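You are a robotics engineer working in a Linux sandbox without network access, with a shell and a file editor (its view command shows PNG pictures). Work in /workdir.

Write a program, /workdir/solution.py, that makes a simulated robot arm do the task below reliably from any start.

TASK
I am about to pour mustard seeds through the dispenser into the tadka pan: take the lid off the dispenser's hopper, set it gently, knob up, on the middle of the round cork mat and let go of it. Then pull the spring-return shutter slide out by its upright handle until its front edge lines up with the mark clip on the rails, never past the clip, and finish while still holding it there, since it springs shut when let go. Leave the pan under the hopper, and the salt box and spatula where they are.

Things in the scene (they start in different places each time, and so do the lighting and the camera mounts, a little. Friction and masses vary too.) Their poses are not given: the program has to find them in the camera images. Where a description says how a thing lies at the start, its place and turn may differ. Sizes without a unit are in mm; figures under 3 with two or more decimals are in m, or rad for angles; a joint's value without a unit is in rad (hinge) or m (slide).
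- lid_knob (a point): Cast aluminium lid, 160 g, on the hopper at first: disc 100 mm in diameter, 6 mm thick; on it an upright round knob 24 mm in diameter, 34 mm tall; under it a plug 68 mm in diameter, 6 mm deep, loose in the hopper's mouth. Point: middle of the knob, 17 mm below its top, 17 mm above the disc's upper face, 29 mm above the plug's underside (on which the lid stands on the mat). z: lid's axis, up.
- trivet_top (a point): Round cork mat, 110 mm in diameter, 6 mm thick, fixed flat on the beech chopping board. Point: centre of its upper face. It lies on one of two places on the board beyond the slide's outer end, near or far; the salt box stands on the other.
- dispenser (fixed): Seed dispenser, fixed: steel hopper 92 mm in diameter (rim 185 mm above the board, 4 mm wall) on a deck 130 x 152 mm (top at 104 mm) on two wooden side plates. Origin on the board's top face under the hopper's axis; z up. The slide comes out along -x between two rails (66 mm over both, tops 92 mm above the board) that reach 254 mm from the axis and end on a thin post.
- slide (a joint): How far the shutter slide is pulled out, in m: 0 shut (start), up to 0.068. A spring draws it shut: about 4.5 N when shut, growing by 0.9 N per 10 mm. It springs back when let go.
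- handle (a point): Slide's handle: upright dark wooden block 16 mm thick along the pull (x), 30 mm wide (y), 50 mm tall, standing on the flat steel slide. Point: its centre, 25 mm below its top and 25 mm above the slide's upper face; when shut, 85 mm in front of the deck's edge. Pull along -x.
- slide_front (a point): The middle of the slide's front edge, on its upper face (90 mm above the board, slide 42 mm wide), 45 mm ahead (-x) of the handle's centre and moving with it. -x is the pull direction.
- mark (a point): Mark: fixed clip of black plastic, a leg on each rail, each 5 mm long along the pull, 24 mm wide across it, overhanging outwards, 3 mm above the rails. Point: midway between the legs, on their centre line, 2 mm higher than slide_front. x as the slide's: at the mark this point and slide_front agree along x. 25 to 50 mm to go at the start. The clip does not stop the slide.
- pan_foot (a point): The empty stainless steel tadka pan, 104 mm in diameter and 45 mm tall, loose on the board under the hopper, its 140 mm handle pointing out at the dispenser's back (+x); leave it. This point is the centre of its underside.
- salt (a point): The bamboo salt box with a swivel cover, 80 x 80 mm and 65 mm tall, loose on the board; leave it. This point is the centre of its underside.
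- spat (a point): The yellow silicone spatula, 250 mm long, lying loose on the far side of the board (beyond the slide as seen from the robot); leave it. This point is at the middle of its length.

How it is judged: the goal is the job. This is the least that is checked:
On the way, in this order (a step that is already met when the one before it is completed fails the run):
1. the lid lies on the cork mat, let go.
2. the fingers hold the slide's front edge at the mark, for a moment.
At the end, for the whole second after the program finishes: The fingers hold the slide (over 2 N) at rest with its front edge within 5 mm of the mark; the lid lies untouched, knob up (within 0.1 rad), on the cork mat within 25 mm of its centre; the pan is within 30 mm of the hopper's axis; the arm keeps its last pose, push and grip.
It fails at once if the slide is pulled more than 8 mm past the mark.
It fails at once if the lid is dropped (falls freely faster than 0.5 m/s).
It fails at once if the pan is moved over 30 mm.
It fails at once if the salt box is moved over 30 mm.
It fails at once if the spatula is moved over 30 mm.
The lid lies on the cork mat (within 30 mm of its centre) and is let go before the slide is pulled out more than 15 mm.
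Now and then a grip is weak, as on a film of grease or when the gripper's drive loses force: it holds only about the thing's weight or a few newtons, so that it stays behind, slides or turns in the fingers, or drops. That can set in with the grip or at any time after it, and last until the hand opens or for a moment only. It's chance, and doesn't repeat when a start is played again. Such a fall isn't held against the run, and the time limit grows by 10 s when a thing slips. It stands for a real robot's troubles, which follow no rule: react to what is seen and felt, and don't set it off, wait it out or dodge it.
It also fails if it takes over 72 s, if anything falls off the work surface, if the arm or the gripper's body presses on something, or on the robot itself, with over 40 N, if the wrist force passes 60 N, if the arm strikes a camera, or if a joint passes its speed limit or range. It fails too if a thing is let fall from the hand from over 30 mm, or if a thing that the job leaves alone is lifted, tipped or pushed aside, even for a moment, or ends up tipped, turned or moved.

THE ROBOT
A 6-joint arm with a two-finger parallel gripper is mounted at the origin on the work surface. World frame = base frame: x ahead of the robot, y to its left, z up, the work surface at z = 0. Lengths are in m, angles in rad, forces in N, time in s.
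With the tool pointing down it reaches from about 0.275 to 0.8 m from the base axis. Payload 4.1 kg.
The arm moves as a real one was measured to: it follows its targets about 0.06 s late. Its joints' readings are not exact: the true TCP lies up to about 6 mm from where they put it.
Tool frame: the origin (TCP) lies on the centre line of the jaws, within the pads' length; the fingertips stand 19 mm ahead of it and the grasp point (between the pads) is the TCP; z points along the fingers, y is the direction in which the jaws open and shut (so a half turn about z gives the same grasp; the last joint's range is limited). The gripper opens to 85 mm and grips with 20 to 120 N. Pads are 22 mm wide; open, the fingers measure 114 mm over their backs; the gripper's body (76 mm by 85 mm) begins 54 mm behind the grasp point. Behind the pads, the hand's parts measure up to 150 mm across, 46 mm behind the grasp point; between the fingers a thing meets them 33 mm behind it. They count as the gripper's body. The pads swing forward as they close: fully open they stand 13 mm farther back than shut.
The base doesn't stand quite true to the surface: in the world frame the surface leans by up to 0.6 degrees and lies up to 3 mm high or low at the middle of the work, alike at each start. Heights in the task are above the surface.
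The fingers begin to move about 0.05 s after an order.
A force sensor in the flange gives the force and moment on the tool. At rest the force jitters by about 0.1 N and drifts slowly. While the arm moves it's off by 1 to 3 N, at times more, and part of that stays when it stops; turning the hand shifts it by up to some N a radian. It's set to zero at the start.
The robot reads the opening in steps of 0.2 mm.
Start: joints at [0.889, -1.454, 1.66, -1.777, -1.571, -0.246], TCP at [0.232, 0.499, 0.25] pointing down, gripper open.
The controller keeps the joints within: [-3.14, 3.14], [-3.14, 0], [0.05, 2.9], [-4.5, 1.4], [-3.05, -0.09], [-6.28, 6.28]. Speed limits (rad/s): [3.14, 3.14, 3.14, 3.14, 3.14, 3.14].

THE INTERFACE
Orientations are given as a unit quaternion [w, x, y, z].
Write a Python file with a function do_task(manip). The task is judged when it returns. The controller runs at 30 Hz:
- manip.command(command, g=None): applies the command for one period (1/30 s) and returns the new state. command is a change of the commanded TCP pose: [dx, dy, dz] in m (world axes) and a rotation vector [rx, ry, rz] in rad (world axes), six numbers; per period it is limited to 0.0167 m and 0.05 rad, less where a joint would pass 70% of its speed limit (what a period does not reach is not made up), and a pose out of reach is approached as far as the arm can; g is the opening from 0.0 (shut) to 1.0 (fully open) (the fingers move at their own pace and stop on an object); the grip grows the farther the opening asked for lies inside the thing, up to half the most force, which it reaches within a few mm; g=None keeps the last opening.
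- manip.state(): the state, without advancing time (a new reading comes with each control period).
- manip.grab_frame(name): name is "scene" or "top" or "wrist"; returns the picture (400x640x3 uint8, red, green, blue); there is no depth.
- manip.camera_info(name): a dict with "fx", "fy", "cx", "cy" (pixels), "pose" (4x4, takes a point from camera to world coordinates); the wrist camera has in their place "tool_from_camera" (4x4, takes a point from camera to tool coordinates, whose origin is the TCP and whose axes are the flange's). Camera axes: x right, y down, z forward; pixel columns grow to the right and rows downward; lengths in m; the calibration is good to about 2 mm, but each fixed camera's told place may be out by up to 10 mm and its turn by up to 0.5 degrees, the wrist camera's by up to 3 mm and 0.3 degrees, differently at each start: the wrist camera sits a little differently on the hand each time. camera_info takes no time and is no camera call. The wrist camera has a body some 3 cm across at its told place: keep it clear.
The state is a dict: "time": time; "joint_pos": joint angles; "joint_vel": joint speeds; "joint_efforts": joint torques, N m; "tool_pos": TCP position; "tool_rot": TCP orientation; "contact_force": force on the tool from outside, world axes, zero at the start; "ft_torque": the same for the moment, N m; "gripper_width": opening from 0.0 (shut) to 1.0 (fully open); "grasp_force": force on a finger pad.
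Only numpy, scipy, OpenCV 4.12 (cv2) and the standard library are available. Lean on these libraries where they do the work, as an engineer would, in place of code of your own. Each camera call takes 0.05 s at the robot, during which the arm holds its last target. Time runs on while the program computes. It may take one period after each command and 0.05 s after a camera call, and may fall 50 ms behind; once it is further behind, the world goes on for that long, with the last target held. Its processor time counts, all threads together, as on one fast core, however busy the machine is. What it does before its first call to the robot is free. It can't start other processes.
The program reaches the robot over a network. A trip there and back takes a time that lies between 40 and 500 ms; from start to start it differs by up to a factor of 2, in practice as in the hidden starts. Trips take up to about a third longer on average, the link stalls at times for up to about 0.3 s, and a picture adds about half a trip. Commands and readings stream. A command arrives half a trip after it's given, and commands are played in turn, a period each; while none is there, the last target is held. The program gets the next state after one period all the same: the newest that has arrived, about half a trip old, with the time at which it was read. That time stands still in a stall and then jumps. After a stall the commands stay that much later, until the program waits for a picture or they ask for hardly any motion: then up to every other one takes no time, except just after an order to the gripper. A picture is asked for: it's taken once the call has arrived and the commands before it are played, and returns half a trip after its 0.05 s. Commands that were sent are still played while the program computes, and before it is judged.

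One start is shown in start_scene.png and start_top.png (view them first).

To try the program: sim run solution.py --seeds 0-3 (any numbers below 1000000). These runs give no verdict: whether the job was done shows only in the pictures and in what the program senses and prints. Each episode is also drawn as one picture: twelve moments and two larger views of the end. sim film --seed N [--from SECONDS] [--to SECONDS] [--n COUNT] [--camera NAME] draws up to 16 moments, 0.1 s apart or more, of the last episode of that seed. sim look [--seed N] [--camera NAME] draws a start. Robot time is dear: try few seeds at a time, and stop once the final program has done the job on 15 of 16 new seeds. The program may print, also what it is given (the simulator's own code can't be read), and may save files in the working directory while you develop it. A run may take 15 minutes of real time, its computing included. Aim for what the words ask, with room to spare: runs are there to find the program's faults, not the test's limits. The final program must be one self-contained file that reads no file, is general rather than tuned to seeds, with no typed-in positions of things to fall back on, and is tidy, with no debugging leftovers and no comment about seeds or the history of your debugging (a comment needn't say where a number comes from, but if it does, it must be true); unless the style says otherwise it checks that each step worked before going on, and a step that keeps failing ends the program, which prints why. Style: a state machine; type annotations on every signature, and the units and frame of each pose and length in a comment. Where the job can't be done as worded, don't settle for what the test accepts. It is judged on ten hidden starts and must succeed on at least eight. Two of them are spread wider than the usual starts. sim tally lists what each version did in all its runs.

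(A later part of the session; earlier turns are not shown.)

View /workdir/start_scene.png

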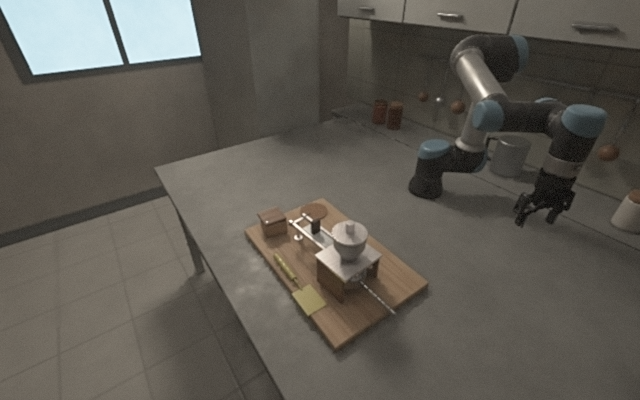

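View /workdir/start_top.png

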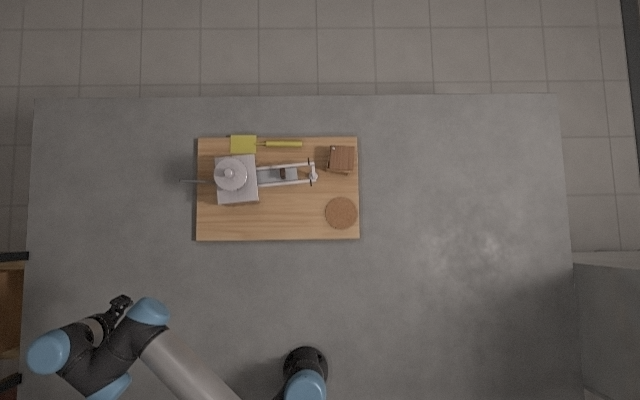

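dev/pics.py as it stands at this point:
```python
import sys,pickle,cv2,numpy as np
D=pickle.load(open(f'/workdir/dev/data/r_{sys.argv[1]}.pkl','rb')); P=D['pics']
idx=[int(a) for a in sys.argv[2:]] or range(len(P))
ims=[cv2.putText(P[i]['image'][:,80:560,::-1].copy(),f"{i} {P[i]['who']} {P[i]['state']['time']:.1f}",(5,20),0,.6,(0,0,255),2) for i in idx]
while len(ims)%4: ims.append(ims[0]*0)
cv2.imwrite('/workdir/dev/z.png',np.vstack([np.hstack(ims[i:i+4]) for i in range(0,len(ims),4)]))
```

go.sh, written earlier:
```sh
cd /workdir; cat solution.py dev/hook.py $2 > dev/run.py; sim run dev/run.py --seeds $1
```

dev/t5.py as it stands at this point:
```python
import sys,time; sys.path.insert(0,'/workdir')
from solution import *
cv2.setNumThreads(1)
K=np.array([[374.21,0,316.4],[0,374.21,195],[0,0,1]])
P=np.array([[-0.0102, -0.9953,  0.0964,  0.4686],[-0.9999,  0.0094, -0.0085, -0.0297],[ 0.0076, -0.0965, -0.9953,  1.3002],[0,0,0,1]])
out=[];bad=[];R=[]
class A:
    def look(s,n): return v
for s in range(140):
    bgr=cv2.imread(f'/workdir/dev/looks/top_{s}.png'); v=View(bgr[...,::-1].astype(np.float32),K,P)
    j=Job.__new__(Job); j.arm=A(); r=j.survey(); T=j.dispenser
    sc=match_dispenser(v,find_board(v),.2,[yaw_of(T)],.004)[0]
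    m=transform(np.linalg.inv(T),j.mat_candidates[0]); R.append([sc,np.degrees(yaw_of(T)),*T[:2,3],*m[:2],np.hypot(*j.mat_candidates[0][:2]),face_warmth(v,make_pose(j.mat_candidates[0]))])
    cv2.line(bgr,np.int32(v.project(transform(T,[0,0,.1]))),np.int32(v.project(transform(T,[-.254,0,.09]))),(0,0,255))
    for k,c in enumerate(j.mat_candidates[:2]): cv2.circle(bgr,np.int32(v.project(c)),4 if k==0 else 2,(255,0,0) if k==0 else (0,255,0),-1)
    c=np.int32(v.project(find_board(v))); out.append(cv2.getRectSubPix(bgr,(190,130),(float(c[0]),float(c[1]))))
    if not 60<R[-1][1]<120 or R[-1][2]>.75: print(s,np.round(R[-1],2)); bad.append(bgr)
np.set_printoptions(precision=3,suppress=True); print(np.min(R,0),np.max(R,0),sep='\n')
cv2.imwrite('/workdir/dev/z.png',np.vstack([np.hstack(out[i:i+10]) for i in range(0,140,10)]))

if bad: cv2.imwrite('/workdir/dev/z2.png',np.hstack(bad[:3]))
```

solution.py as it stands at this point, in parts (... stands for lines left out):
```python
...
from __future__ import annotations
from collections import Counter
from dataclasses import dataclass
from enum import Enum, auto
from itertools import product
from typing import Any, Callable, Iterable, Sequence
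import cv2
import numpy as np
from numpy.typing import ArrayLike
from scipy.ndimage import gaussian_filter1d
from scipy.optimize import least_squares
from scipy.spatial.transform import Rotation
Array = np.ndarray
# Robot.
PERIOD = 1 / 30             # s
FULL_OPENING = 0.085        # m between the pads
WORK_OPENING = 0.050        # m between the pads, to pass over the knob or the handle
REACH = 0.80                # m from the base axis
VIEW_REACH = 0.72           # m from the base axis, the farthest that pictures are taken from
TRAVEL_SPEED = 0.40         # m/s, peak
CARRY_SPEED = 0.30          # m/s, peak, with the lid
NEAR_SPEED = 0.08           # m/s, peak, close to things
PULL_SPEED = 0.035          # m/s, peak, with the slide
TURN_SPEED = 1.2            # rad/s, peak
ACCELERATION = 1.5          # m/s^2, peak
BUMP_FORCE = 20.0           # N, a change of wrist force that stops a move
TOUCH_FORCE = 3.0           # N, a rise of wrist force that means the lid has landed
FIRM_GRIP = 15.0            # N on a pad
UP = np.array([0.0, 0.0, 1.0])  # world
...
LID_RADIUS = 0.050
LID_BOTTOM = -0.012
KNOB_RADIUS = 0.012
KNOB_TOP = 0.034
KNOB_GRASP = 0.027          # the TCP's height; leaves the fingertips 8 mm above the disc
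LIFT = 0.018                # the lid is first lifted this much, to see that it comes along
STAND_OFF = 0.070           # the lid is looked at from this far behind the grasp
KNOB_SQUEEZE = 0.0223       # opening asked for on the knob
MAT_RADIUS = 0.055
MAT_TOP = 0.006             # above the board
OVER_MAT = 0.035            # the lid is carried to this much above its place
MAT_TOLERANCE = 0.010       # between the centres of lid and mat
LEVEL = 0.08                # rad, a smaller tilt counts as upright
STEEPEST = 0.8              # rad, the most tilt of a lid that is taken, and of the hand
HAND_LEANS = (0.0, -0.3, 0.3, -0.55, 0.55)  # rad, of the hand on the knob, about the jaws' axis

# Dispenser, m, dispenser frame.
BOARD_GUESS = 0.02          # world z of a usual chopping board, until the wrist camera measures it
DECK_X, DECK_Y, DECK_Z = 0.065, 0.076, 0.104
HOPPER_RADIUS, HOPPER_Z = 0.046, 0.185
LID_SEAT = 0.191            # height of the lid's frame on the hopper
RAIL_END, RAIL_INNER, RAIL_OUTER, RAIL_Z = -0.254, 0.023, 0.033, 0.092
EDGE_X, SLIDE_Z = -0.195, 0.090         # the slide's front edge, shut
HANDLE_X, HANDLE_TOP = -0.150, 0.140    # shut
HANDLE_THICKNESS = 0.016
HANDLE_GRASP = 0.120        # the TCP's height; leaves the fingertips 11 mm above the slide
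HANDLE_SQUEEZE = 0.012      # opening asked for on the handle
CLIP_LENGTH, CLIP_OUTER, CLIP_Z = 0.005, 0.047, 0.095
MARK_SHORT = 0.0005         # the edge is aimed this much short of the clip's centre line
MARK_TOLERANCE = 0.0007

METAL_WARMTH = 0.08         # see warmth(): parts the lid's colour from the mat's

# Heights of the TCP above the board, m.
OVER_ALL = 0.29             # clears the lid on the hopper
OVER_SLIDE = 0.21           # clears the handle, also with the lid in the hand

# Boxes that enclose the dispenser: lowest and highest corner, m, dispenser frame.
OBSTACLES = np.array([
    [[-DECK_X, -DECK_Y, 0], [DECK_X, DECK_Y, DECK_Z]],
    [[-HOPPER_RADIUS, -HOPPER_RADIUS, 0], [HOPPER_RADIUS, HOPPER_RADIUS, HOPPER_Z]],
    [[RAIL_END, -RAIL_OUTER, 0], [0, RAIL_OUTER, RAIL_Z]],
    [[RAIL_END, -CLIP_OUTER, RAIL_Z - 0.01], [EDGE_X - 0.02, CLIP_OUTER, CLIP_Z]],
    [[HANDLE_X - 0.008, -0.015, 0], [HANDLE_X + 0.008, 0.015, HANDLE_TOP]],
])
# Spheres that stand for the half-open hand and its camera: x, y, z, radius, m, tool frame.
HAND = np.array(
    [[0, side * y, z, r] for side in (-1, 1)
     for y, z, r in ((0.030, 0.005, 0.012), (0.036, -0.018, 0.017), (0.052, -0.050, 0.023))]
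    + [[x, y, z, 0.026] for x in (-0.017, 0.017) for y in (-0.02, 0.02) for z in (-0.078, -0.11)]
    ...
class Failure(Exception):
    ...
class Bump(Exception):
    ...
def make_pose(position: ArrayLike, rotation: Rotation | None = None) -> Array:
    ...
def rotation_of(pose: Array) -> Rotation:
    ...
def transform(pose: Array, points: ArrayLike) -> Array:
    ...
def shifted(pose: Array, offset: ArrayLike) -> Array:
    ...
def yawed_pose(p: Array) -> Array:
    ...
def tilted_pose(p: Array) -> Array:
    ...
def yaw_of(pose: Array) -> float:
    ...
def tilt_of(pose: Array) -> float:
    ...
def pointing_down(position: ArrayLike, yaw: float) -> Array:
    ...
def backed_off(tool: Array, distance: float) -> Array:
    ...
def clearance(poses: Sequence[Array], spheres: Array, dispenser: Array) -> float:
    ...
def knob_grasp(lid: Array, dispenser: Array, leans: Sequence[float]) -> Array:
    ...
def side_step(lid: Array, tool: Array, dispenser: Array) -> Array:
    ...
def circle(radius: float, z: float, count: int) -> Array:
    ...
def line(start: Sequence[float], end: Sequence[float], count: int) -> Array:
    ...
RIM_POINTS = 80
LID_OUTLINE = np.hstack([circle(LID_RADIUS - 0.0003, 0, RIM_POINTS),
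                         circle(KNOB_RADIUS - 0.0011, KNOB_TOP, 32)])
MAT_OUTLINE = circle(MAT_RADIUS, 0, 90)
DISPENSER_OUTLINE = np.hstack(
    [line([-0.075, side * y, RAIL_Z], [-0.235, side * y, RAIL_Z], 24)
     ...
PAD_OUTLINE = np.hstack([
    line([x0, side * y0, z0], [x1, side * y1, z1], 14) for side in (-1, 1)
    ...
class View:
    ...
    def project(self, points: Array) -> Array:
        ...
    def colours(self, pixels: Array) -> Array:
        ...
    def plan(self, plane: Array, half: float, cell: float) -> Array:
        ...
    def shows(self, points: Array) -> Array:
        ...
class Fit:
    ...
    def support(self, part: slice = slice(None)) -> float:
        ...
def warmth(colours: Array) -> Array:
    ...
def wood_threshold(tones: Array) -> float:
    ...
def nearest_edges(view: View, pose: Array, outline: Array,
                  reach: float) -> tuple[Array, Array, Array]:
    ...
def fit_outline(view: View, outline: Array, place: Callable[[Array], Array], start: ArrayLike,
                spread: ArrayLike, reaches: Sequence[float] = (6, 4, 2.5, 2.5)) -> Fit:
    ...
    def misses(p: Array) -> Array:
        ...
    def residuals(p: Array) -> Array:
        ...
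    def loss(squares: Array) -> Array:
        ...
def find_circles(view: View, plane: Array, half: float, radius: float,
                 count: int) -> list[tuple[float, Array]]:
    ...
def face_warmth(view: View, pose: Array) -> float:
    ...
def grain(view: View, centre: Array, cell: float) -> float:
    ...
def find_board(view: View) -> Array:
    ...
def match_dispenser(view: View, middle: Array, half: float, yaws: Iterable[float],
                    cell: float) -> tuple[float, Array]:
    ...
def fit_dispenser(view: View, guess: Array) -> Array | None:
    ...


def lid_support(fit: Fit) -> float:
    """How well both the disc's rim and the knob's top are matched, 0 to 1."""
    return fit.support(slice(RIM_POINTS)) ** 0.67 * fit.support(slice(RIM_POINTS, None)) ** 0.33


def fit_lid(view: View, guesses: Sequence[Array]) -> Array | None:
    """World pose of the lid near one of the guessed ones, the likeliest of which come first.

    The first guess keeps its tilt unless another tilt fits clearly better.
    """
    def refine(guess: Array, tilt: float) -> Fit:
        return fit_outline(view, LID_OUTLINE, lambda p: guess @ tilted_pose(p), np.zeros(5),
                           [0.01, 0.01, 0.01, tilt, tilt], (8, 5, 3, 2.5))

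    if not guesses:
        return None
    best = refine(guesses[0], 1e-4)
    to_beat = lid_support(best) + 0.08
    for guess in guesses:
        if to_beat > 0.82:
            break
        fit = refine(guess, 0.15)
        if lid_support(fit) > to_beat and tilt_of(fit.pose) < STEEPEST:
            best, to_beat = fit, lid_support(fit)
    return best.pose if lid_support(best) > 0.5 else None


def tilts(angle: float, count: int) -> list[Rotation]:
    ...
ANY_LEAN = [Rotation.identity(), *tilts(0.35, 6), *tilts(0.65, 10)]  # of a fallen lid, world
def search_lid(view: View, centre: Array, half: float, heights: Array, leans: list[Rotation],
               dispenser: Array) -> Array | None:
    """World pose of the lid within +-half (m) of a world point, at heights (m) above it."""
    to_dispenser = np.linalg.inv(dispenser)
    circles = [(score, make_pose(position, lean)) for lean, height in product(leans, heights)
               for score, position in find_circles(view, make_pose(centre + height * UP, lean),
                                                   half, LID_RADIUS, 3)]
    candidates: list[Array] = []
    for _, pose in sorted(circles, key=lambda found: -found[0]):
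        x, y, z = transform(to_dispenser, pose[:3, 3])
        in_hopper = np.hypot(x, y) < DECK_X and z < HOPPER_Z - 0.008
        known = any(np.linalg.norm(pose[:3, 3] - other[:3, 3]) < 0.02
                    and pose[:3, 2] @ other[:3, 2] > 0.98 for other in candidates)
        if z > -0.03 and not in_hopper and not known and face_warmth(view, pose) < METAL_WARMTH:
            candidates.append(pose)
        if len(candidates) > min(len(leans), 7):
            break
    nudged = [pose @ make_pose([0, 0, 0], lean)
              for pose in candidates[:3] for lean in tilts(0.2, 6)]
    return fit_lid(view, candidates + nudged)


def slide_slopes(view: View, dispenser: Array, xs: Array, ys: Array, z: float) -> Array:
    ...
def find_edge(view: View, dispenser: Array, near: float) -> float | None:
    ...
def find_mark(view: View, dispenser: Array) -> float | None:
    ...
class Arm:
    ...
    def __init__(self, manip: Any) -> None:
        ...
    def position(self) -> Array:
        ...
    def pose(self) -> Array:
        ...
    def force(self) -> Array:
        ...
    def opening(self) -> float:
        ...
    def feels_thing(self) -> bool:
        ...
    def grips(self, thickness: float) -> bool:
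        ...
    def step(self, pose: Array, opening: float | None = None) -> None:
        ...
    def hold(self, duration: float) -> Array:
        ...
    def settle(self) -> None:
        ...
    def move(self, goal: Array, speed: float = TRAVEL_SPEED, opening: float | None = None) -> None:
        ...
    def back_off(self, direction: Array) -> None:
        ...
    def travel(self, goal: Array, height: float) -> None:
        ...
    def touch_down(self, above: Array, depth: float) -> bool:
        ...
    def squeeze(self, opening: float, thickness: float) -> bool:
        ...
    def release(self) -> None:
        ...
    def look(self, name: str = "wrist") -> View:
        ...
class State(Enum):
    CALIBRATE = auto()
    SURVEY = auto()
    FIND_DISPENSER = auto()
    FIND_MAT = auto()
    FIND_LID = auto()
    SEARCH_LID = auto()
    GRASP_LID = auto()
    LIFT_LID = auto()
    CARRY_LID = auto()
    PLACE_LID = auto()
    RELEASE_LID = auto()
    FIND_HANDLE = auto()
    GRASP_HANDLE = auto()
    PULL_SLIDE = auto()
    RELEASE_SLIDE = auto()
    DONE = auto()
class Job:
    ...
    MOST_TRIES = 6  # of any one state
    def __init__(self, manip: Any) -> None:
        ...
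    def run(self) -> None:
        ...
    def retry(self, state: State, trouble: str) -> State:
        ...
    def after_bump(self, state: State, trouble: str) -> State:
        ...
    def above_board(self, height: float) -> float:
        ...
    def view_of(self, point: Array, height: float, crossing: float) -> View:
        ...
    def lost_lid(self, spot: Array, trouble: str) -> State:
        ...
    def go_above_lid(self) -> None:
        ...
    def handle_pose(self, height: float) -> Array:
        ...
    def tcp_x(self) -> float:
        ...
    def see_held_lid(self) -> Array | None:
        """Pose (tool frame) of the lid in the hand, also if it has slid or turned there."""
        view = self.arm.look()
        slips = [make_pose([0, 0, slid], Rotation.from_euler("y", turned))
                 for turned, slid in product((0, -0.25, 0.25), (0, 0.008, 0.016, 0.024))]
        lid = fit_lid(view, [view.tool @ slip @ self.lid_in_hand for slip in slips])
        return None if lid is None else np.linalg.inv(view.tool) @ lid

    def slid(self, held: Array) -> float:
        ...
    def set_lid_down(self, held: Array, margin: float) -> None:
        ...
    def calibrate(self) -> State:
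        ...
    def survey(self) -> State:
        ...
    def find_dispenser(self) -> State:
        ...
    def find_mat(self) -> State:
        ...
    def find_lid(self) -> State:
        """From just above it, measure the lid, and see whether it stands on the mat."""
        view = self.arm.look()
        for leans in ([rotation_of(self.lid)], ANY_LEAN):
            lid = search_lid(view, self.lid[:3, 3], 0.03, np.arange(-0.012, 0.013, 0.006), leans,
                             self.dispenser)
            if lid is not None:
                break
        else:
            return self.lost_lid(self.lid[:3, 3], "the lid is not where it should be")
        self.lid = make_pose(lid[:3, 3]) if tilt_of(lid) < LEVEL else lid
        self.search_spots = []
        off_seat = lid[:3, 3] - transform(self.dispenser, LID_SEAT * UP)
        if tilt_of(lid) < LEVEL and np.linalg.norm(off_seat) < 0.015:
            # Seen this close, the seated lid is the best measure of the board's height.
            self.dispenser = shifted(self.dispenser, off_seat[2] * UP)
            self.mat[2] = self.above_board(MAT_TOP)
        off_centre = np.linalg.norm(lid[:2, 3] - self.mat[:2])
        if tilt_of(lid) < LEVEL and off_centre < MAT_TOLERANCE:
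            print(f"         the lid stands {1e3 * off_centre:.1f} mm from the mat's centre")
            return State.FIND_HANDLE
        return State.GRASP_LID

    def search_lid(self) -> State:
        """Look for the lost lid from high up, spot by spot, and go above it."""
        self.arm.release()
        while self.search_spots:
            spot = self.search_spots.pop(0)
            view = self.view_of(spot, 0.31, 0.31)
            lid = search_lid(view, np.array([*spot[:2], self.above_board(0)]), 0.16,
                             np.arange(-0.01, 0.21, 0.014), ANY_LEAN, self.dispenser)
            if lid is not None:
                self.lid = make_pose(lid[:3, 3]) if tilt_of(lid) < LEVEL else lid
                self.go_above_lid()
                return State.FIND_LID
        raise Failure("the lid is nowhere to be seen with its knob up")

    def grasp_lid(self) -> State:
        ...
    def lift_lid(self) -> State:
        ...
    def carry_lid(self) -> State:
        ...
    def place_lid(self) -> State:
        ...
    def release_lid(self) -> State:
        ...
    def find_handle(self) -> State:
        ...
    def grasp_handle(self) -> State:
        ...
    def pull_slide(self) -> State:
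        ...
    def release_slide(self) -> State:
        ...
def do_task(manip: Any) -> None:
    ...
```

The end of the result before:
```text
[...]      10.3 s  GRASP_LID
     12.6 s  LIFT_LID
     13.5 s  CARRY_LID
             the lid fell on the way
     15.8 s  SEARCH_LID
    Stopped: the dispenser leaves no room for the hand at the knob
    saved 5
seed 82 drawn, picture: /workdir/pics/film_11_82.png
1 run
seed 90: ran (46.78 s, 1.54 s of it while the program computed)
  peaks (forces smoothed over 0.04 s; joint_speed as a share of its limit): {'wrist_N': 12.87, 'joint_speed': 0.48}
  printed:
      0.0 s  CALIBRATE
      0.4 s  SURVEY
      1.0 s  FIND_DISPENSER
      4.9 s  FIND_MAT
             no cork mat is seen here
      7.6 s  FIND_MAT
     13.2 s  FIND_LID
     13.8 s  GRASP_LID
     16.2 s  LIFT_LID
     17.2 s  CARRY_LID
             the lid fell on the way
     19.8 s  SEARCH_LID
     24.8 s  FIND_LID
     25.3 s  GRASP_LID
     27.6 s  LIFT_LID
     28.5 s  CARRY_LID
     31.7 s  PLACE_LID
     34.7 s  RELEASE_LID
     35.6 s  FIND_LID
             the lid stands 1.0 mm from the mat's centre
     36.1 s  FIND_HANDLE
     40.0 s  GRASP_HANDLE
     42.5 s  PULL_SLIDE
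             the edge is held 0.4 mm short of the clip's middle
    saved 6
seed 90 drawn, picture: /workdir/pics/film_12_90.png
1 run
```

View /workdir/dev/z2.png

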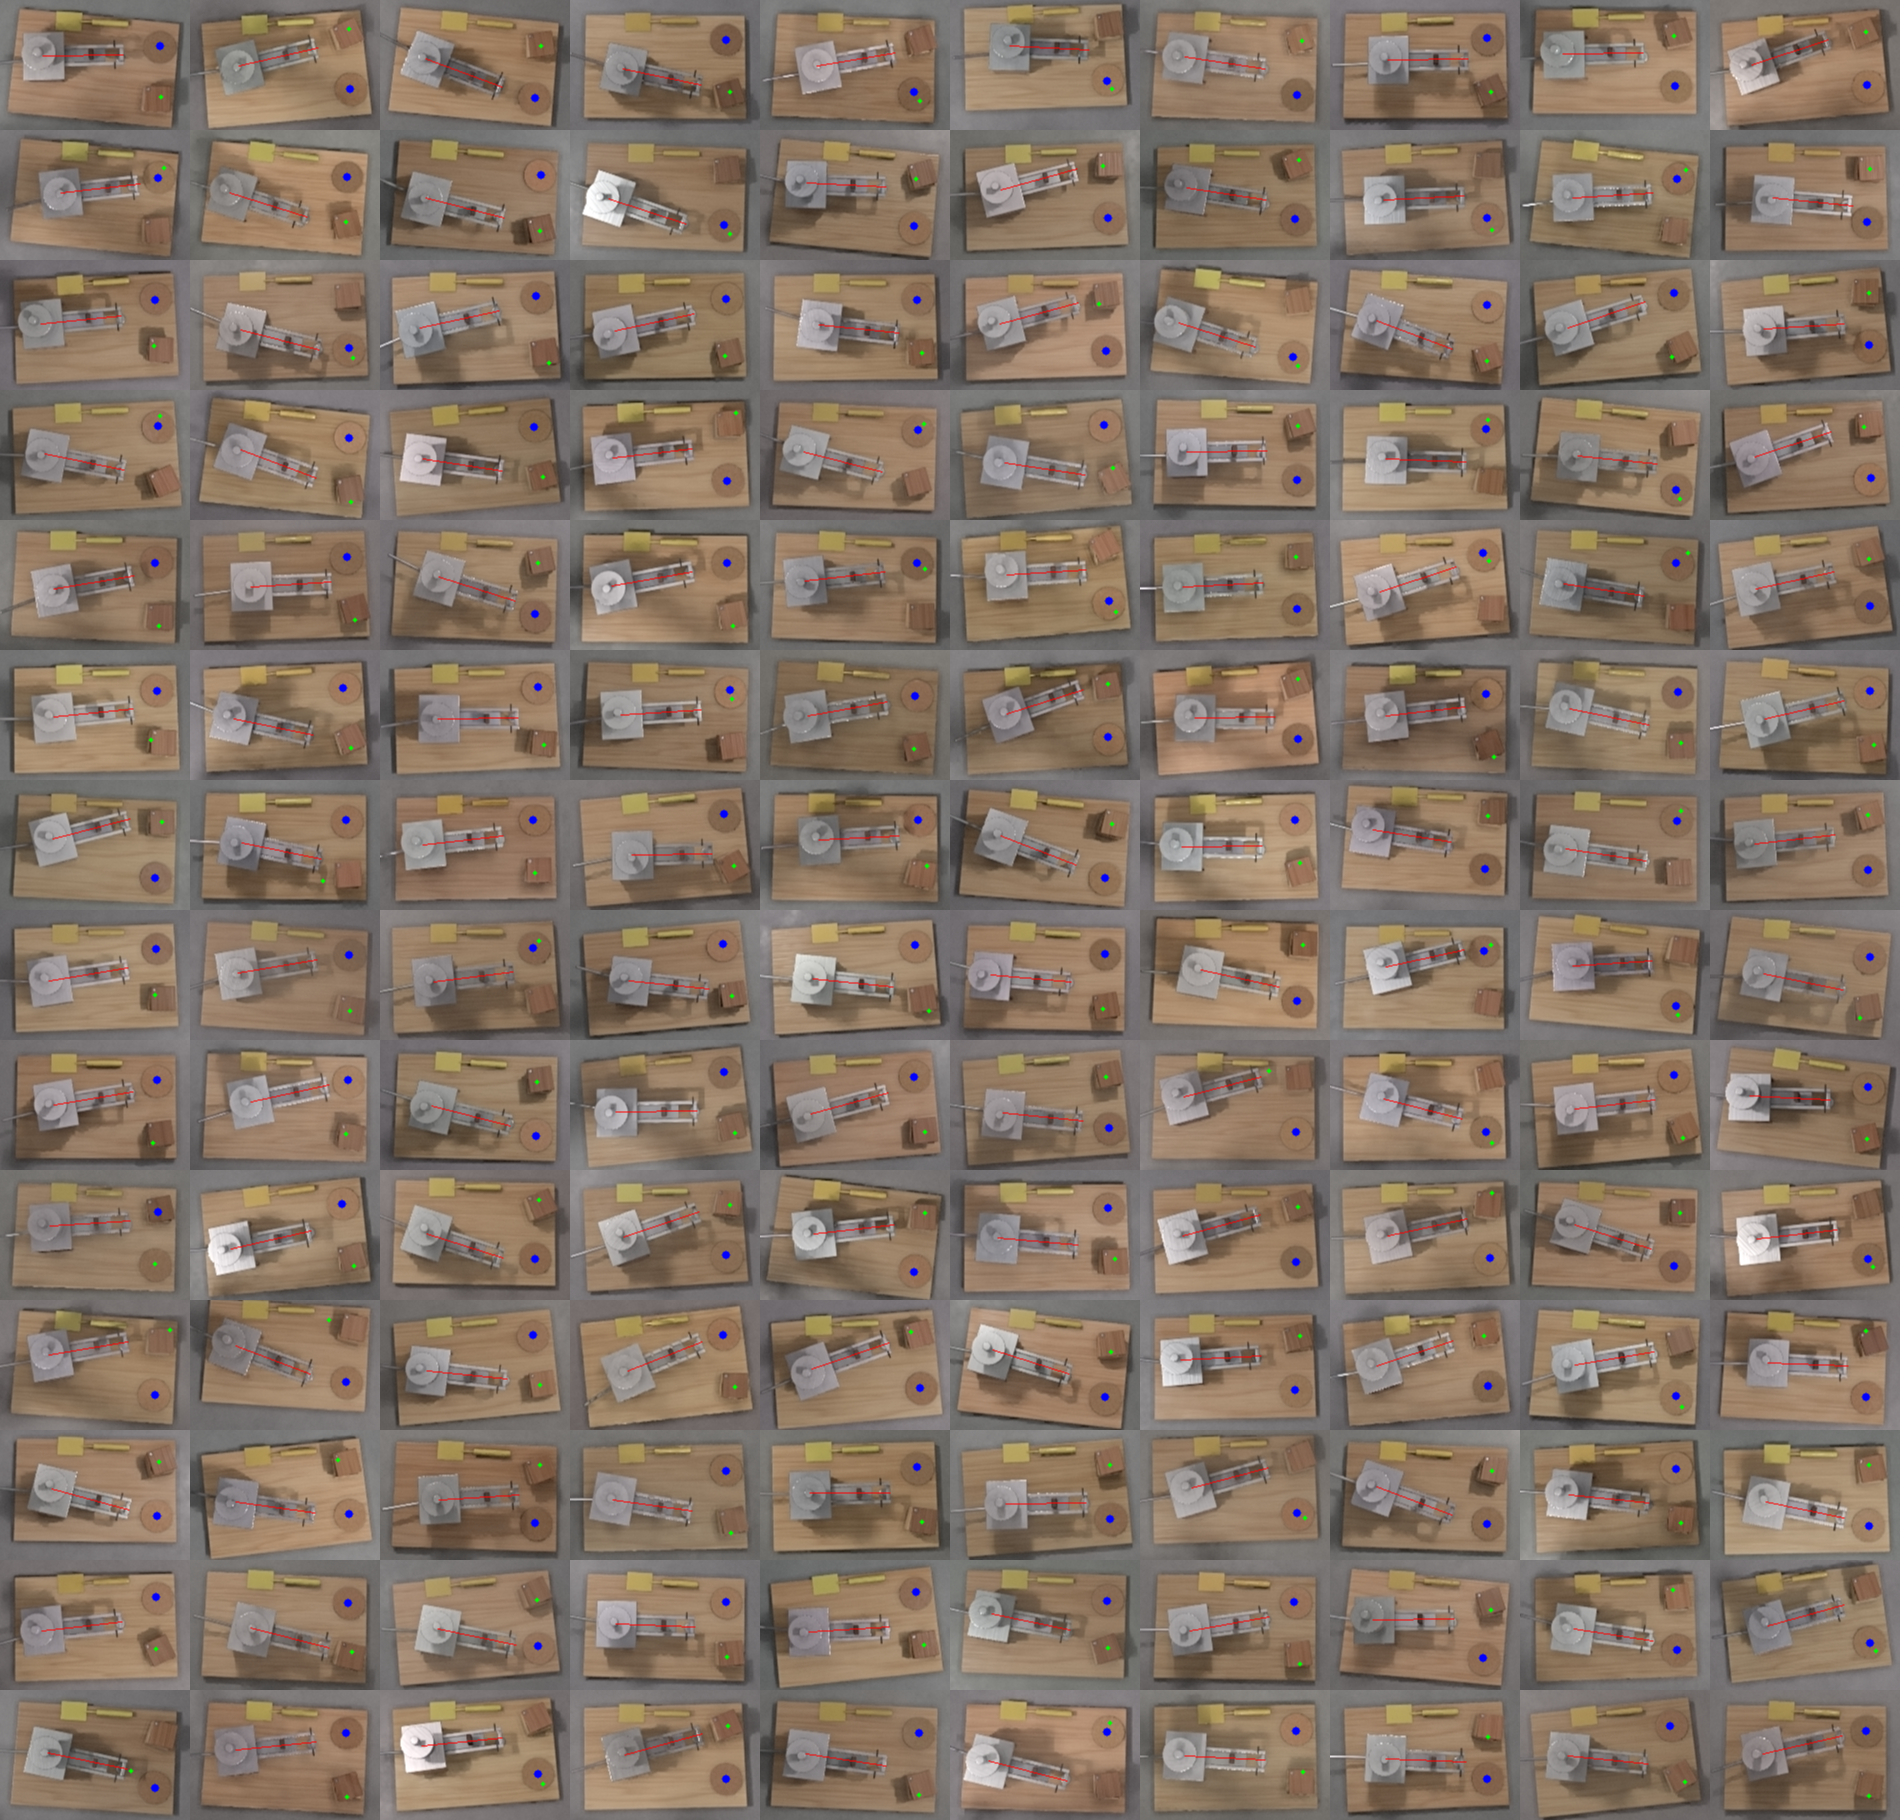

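```bash
cd /workdir; cat > dev/t10.py <<'E'
import sys,time,pickle; sys.path.insert(0,'/workdir')
from solution import *
import solution as S
cv2.setNumThreads(1)
np.set_printoptions(precision=1,suppress=True,linewidth=200)
_f=S.fit_outline; L=[]
def ff(*a,**k): r=_f(*a,**k); L.append(r); return r
S.fit_outline=ff
out=[]
for r in sys.argv[1:]:
  P=pickle.load(open(f'/workdir/dev/data/r_{r}.pkl','rb'))['pics']
  for p in P:
    if p['who']!='search_lid': continue
    v=View(p['image'].astype(np.float32),p['K'],p['camera'],p['tool'],p['opening']); T=p['job']['dispenser']; L.clear()
    spot=p['tool'][:3,3]+.04*T[:3,0]
    l=search_lid(v,np.array([*spot[:2],T[2,3]]),.16,np.arange(-.01,.21,.014),ANY_LEAN,T)
    print(r,'found',l is not None and ((np.linalg.inv(T)@l)[:3,3]*1e3,(np.linalg.inv(T)@l)[:3,2]*100))
    for f in sorted(L,key=lambda f:-lid_support(f))[:4]: q=np.linalg.inv(T)@f.pose; print('   ',round(f.support(slice(80)),2),round(f.support(slice(80,None)),2),q[:3,3]*1e3,q[:3,2]*100)
    im=cv2.resize(p['image'][:320,160:480,::-1],None,fx=2,fy=2,interpolation=cv2.INTER_CUBIC)
    if l is not None:
      for q in v.project(transform(l,LID_OUTLINE[0])): cv2.circle(im,np.int32((q-[159.5,-.5])*2),1,(0,0,255),-1)
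    out.append(im)
while len(out)%3: out.append(out[0]*0)
cv2.imwrite('/workdir/dev/z.png',np.vstack([np.hstack(out[i:i+3]) for i in range(0,len(out),3)]))
E
python3 dev/t10.py 3 4 5 6
```

View /workdir/dev/z.png

```text
3 found (array([-162.4,   70.8,   12.2]), array([  0.,  -0., 100.]))
    0.86 0.97 [-162.4   70.8   12.2] [  0.  -0. 100.]
4 found (array([-215.5,   45.3,   10.7]), array([  2. ,  -1.8, 100. ]))
    0.69 0.84 [-215.5   45.3   10.7] [  2.   -1.8 100. ]
    0.69 0.84 [-215.    45.2   11.8] [  1.7  -1.7 100. ]
    0.69 0.62 [-215.5   45.8   11.6] [ 0.1  3.2 99.9]
    0.8 0.25 [  7.7   5.4 198.9] [-17.3  60.9  77.4]
5 found (array([-156.7,    4.6,  -15.6]), array([40.3, -6.9, 91.3]))
    1.0 0.31 [-156.7    4.6  -15.6] [40.3 -6.9 91.3]
    0.6 0.44 [  8.    2.  175.2] [31.9 40.2 85.8]
    0.95 0.16 [-154.7    4.    -9.8] [ 43.6 -15.5  88.7]
    0.54 0.34 [  1.4   3.2 184.1] [-0.3 48.5 87.5]
6 found (array([-224.6,  120.1,   15.1]), array([  0.,  -0., 100.]))
    1.0 1.0 [-224.6  120.1   15.1] [  0.  -0. 100.]
```

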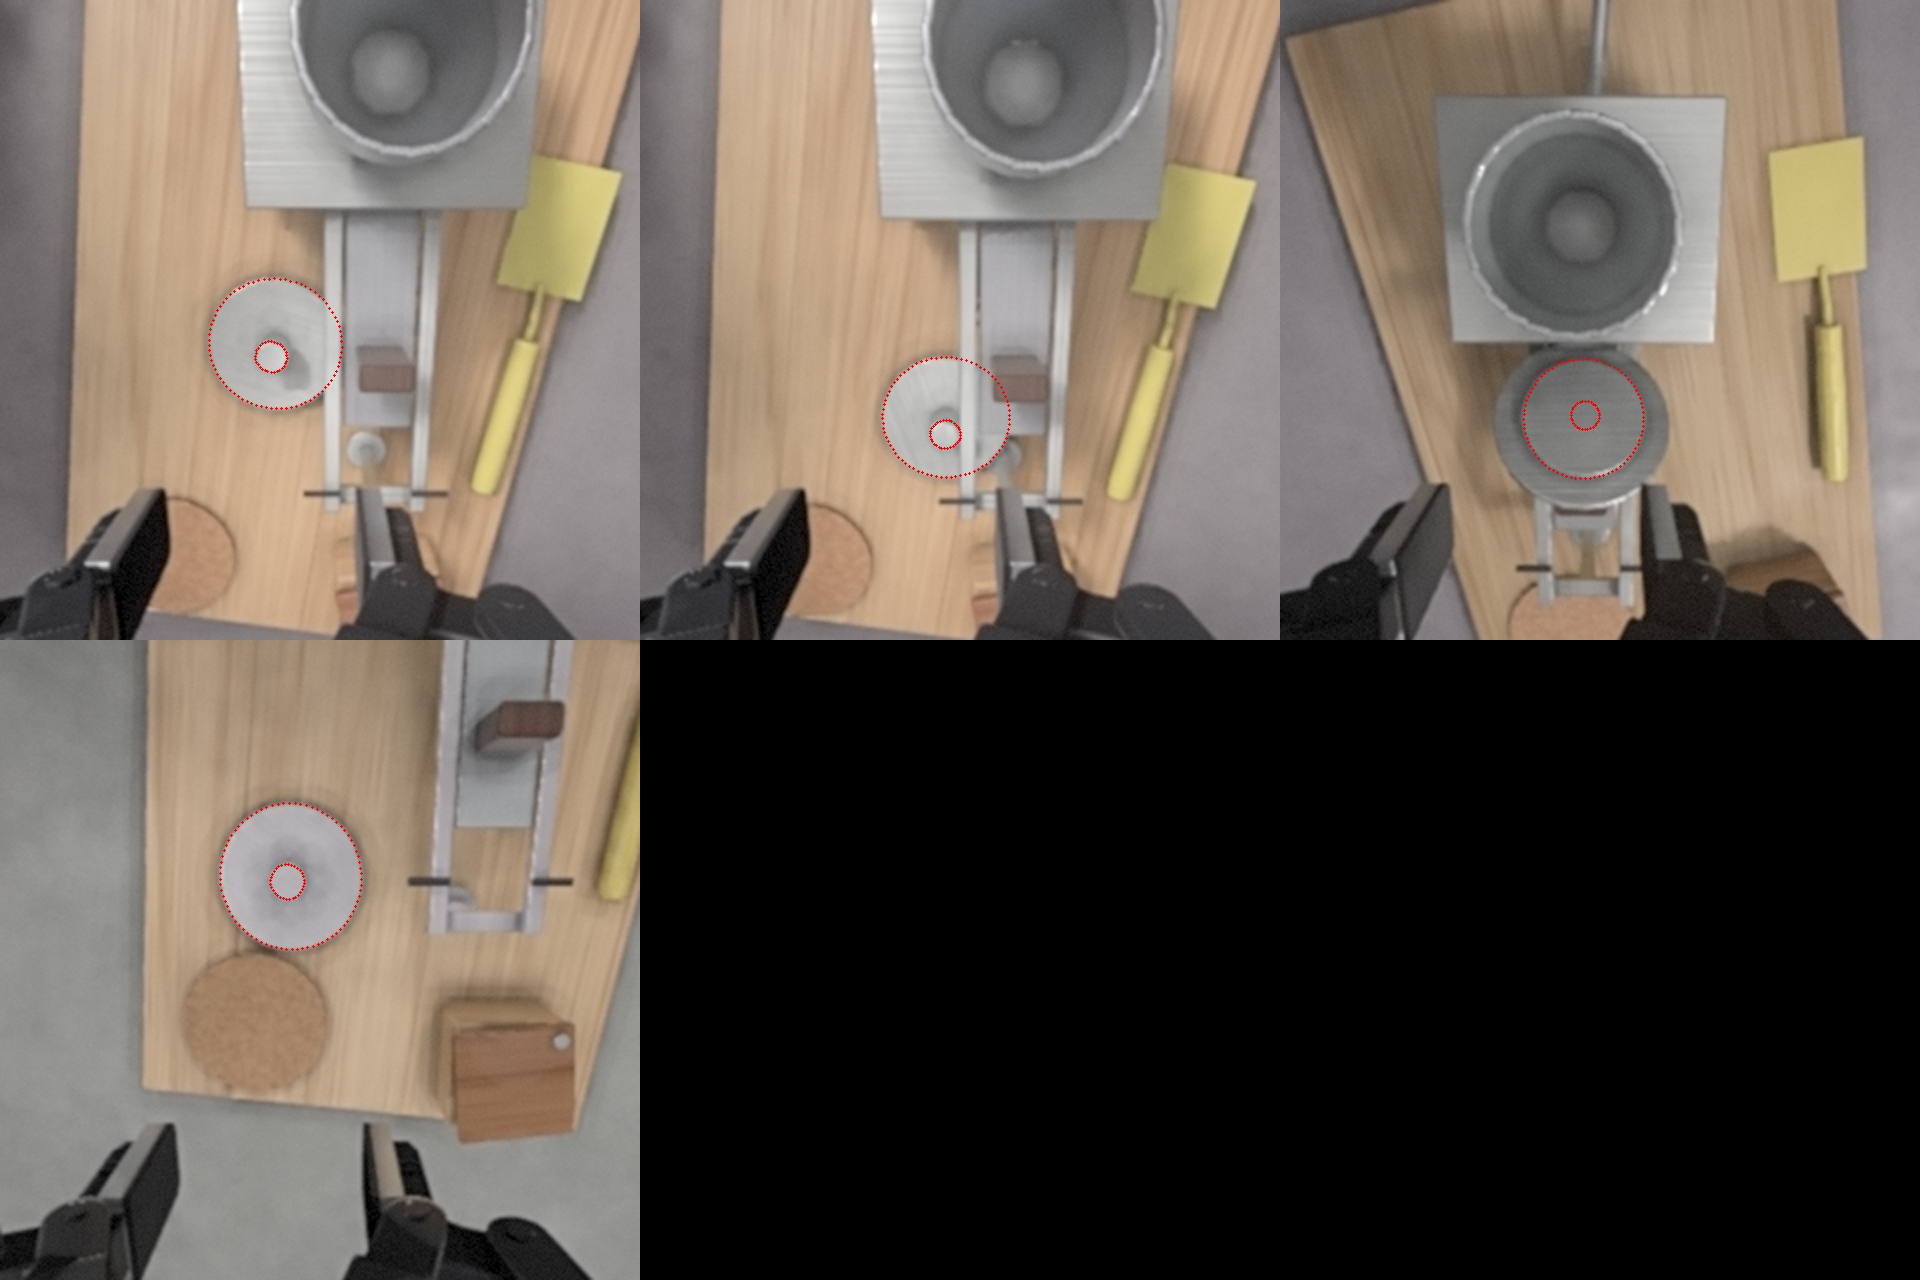

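```bash
cd /workdir; python3 - <<'E'
exec(open('/workdir/dev/ed.py').read())
rep("STEEPEST = 0.8  ","STEEPEST = 0.85 ")
rep("HAND_LEANS = (0.0, -0.3, 0.3, -0.55, 0.55)  # rad, of the hand on the knob, about the jaws' axis","HAND_LEANS = (0, -0.3, 0.3, -0.55, 0.55, -0.8, 0.8)  # rad, on the knob, about the jaws' axis")
rep("CARRY_SPEED = 0.30 ","CARRY_SPEED = 0.35 ")
rep('''def fit_lid(view: View, guesses: Sequence[Array]) -> Array | None:
    """World pose of the lid near one of the guessed ones, the likeliest of which come first.

    The first guess keeps its tilt unless another tilt fits clearly better.
''','''def fit_lid(view: View, guesses: Sequence[Array], needed: float) -> Array | None:
    """World pose of the lid near one of the guessed ones, if it has the needed support.

    The first guess is the likeliest, and keeps its tilt unless another fits clearly better.
''')
rep("lid_support(best) > 0.5 else","lid_support(best) > needed else")
rep('''               dispenser: Array) -> Array | None:
    """World pose of the lid within''','''               dispenser: Array, needed: float) -> Array | None:
    """World pose of the lid within''')
rep("fit_lid(view, candidates + nudged)","fit_lid(view, candidates + nudged, needed)")
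rep("self.lid_in_hand for slip in slips])","self.lid_in_hand for slip in slips], NEAR_SUPPORT)")
rep('''0.006), leans,
                             self.dispenser)''','''0.006), leans,
                             self.dispenser, NEAR_SUPPORT)''')
rep("ANY_LEAN, self.dispenser)","ANY_LEAN, self.dispenser, WIDE_SUPPORT)")
rep('''METAL_WARMTH = 0.08         # see warmth(): parts the lid's colour from the mat's
''','''# Vision.
METAL_WARMTH = 0.08         # see warmth(): parts the lid's colour from the mat's
NEAR_SUPPORT = 0.5          # see lid_support(): needed where the lid is expected
WIDE_SUPPORT = 0.7          # needed in a wide search, which meets more look-alikes
''')
save()
E
cat > dev/weak.py <<'E'

_pull = Job.pull_slide; _fired2 = []
def pull(self):
    if _fired2: return _pull(self)
    _fired2.append(1); arm = self.arm; p0 = arm.target[:2, 3].copy(); orig = arm.step
    def st(pose, opening=None):
        orig(pose, 0.06 if np.linalg.norm(pose[:2, 3] - p0) > 0.015 else opening)
    arm.step = st
    try: return _pull(self)
    finally: del arm.step
Job.pull_slide = pull
E
python3 - <<'E'
import sys; sys.path.insert(0,'/workdir')
from solution import *
D=yawed_pose(np.array([.5,.1,.02,1.6]))
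for p in ([-.2155,.045,.011],[-.1,.07,.012],[-.16,.04,.012]):
    try: g=knob_grasp(make_pose(transform(D,p)),D,HAND_LEANS); print(p,g[:3,2],clearance([g],HAND,D))
    except Failure as e: print(p,e)
E
(cat dev/drop.py dev/weak.py; echo "DROP_AT=0.12") > dev/inj.py; bash dev/go.sh 1 dev/inj.py; (cat dev/drop.py dev/weak.py; echo "DROP_AT=0.008") > dev/inj.py; bash dev/go.sh 3 dev/inj.py
```

```text
[-0.2155, 0.045, 0.011] the dispenser leaves no room for the hand at the knob
[-0.1, 0.07, 0.012] the dispenser leaves no room for the hand at the knob
[-0.16, 0.04, 0.012] the dispenser leaves no room for the hand at the knob
seed 1: ran (53.8 s, 1.48 s of it while the program computed)
  peaks (forces smoothed over 0.04 s; joint_speed as a share of its limit): {'wrist_N': 21.52, 'joint_speed': 0.48}
  printed:
      0.0 s  CALIBRATE
      0.3 s  SURVEY
      0.9 s  FIND_DISPENSER
      4.8 s  FIND_MAT
     10.4 s  FIND_LID
     10.8 s  GRASP_LID
     13.1 s  LIFT_LID
     14.0 s  CARRY_LID
             the lid fell on the way
     16.3 s  SEARCH_LID
     22.3 s  FIND_LID
     22.8 s  GRASP_LID
     25.0 s  LIFT_LID
     25.9 s  CARRY_LID
     30.4 s  PLACE_LID
     33.7 s  RELEASE_LID
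     34.5 s  FIND_LID
             the lid stands 1.5 mm from the mat's centre
     35.0 s  FIND_HANDLE
     38.9 s  GRASP_HANDLE
     41.4 s  PULL_SLIDE
             the grip on the handle gave way
     43.9 s  RELEASE_SLIDE
     44.8 s  FIND_HANDLE
     46.3 s  GRASP_HANDLE
     48.8 s  PULL_SLIDE
             the edge is held 0.5 mm short of the clip's middle
    saved 7
seed 1 drawn, picture: /workdir/pics/film_13_1.png
1 run
seed 3: ran (50.3 s, 1.62 s of it while the program computed)
  peaks (forces smoothed over 0.04 s; joint_speed as a share of its limit): {'wrist_N': 16.33, 'joint_speed': 0.42}
  printed:
      0.0 s  CALIBRATE
      0.4 s  SURVEY
      1.0 s  FIND_DISPENSER
      5.2 s  FIND_MAT
     10.8 s  FIND_LID
     11.4 s  GRASP_LID
     13.8 s  LIFT_LID
     14.9 s  CARRY_LID
             the lid fell on the way
     17.1 s  SEARCH_LID
     21.3 s  FIND_LID
     21.8 s  GRASP_LID
     24.2 s  LIFT_LID
     25.1 s  CARRY_LID
     28.2 s  PLACE_LID
     31.1 s  RELEASE_LID
     32.1 s  FIND_LID
             the lid stands 0.9 mm from the mat's centre
     32.6 s  FIND_HANDLE
     36.6 s  GRASP_HANDLE
     39.2 s  PULL_SLIDE
             the grip on the handle gave way
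     41.1 s  RELEASE_SLIDE
     41.8 s  FIND_HANDLE
     43.2 s  GRASP_HANDLE
     45.8 s  PULL_SLIDE
             the edge is held 0.5 mm short of the clip's middle
    saved 8
seed 3 drawn, picture: /workdir/pics/film_14_3.png
1 run
```

```bash
cd /workdir; python3 - <<'E'
exec(open('/workdir/dev/ed.py').read())
rep('''    [[RAIL_END, -RAIL_OUTER, 0], [0, RAIL_OUTER, RAIL_Z]],
''','''    [[RAIL_END, -RAIL_OUTER, RAIL_Z - 0.016], [0, RAIL_OUTER, RAIL_Z]],
    [[RAIL_END, -0.012, 0], [RAIL_END + 0.022, 0.012, RAIL_Z]],
''')
rep("[[HANDLE_X - 0.008, -0.015, 0]","[[HANDLE_X - 0.008, -0.015, SLIDE_Z]")
rep("# Boxes that enclose the dispenser: lowest","# Boxes around the deck, hopper, rails, post, clip and handle:\n# lowest")
save()
E
python3 - <<'E'
import sys; sys.path.insert(0,'/workdir')
from solution import *
D=yawed_pose(np.array([.5,.1,.02,1.6]))
for p in ([-.2155,.045,.011],[-.1,.07,.012],[-.16,.04,.012]):
    try: l=make_pose(transform(D,p)); g=knob_grasp(l,D,HAND_LEANS); print(p,g[:3,2],clearance([g],HAND,D),side_step(shifted(l,LIFT*UP),shifted(g,LIFT*UP),D))
    except Failure as e: print(p,e)
E
cat > dev/peak.py <<'E'
import sys,pickle,numpy as np
np.set_printoptions(precision=1,suppress=True)
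for r in sys.argv[1:]:
    D=pickle.load(open(f'/workdir/dev/data/r_{r}.pkl','rb')); L=D['log']; t=np.array([s['time'] for _,s in L]); F=np.array([s['contact_force'] for _,s in L]); P=D['pics']; o=[]
    for p,q in zip(P,P[1:]):
        m=(t>=p['state']['time'])&(t<q['state']['time']); d=F[m]-p['state']['contact_force']
        if m.any() and np.linalg.norm(d,axis=1).max()>7: k=np.argmax(np.linalg.norm(d,axis=1)); o.append(f"{p['who']}>{q['who']} {t[m][k]:.1f}s {d[k]}")
    print(r,'; '.join(o),'| end',F[-1],round(L[-1][1]['grasp_force']))
E
python3 dev/peak.py 6 7 8; python3 dev/pics.py 7 7 8 9 10 11 12; cp dev/z.png dev/z2.png;  python3 dev/pics.py 8 7 8 9 10 11 12 14 15; python3 -c "
import cv2,numpy as np; cv2.imwrite('dev/z.png',np.vstack([cv2.imread('dev/z2.png'),cv2.imread('dev/z.png')]))"
```

View /workdir/dev/z.png

```text
[-0.2155, 0.045, 0.011] the dispenser leaves no room for the hand at the knob
[-0.1, 0.07, 0.012] [ 0.49221969  0.52184245 -0.69670671] 0.002684196742637965 [-0.03464102 -0.02        0.        ]
[-0.16, 0.04, 0.012] [ 0.71705021  0.02094646 -0.69670671] 0.007149823982529637 [-5.000000e-02  6.123234e-18  0.000000e+00]
6 place_lid>find_lid 34.7s [-3.5  1.9 14.3] | end [-6.1  9.8  6.7] 62
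7 lift_lid>search_lid 15.6s [-2.1 -6.7  2.6]; search_lid>find_lid 21.8s [-3.3  5.1  3.7]; find_lid>grasp_lid 24.4s [-3.6 -6.6  2.8]; place_lid>find_lid 33.5s [-1.8  2.5 10.9]; grasp_handle>pull_slide 42.8s [ 1.3  1.1 -9.1]; pull_slide>find_handle 45.8s [ 4.3 -6.3  4. ]; find_handle>grasp_handle 48.3s [-2.5  4.5  8.7]; grasp_handle>pull_slide 51.1s [-12.8   1.5   8.5] | end [-19.5   4.6  13. ] 63
8 place_lid>find_lid 31.2s [-2.1  1.6  9.4]; find_handle>grasp_handle 38.7s [-1.6  4.8  5. ]; grasp_handle>pull_slide 40.3s [ 2.4  0.1 -9.6]; pull_slide>find_handle 42.7s [-0.5 -6.3  6.3]; find_handle>grasp_handle 45.1s [-2.   5.5  8.5]; grasp_handle>pull_slide 47.2s [-6.   4.5  5.6] | end [-8.   7.5 10.2] 62
```

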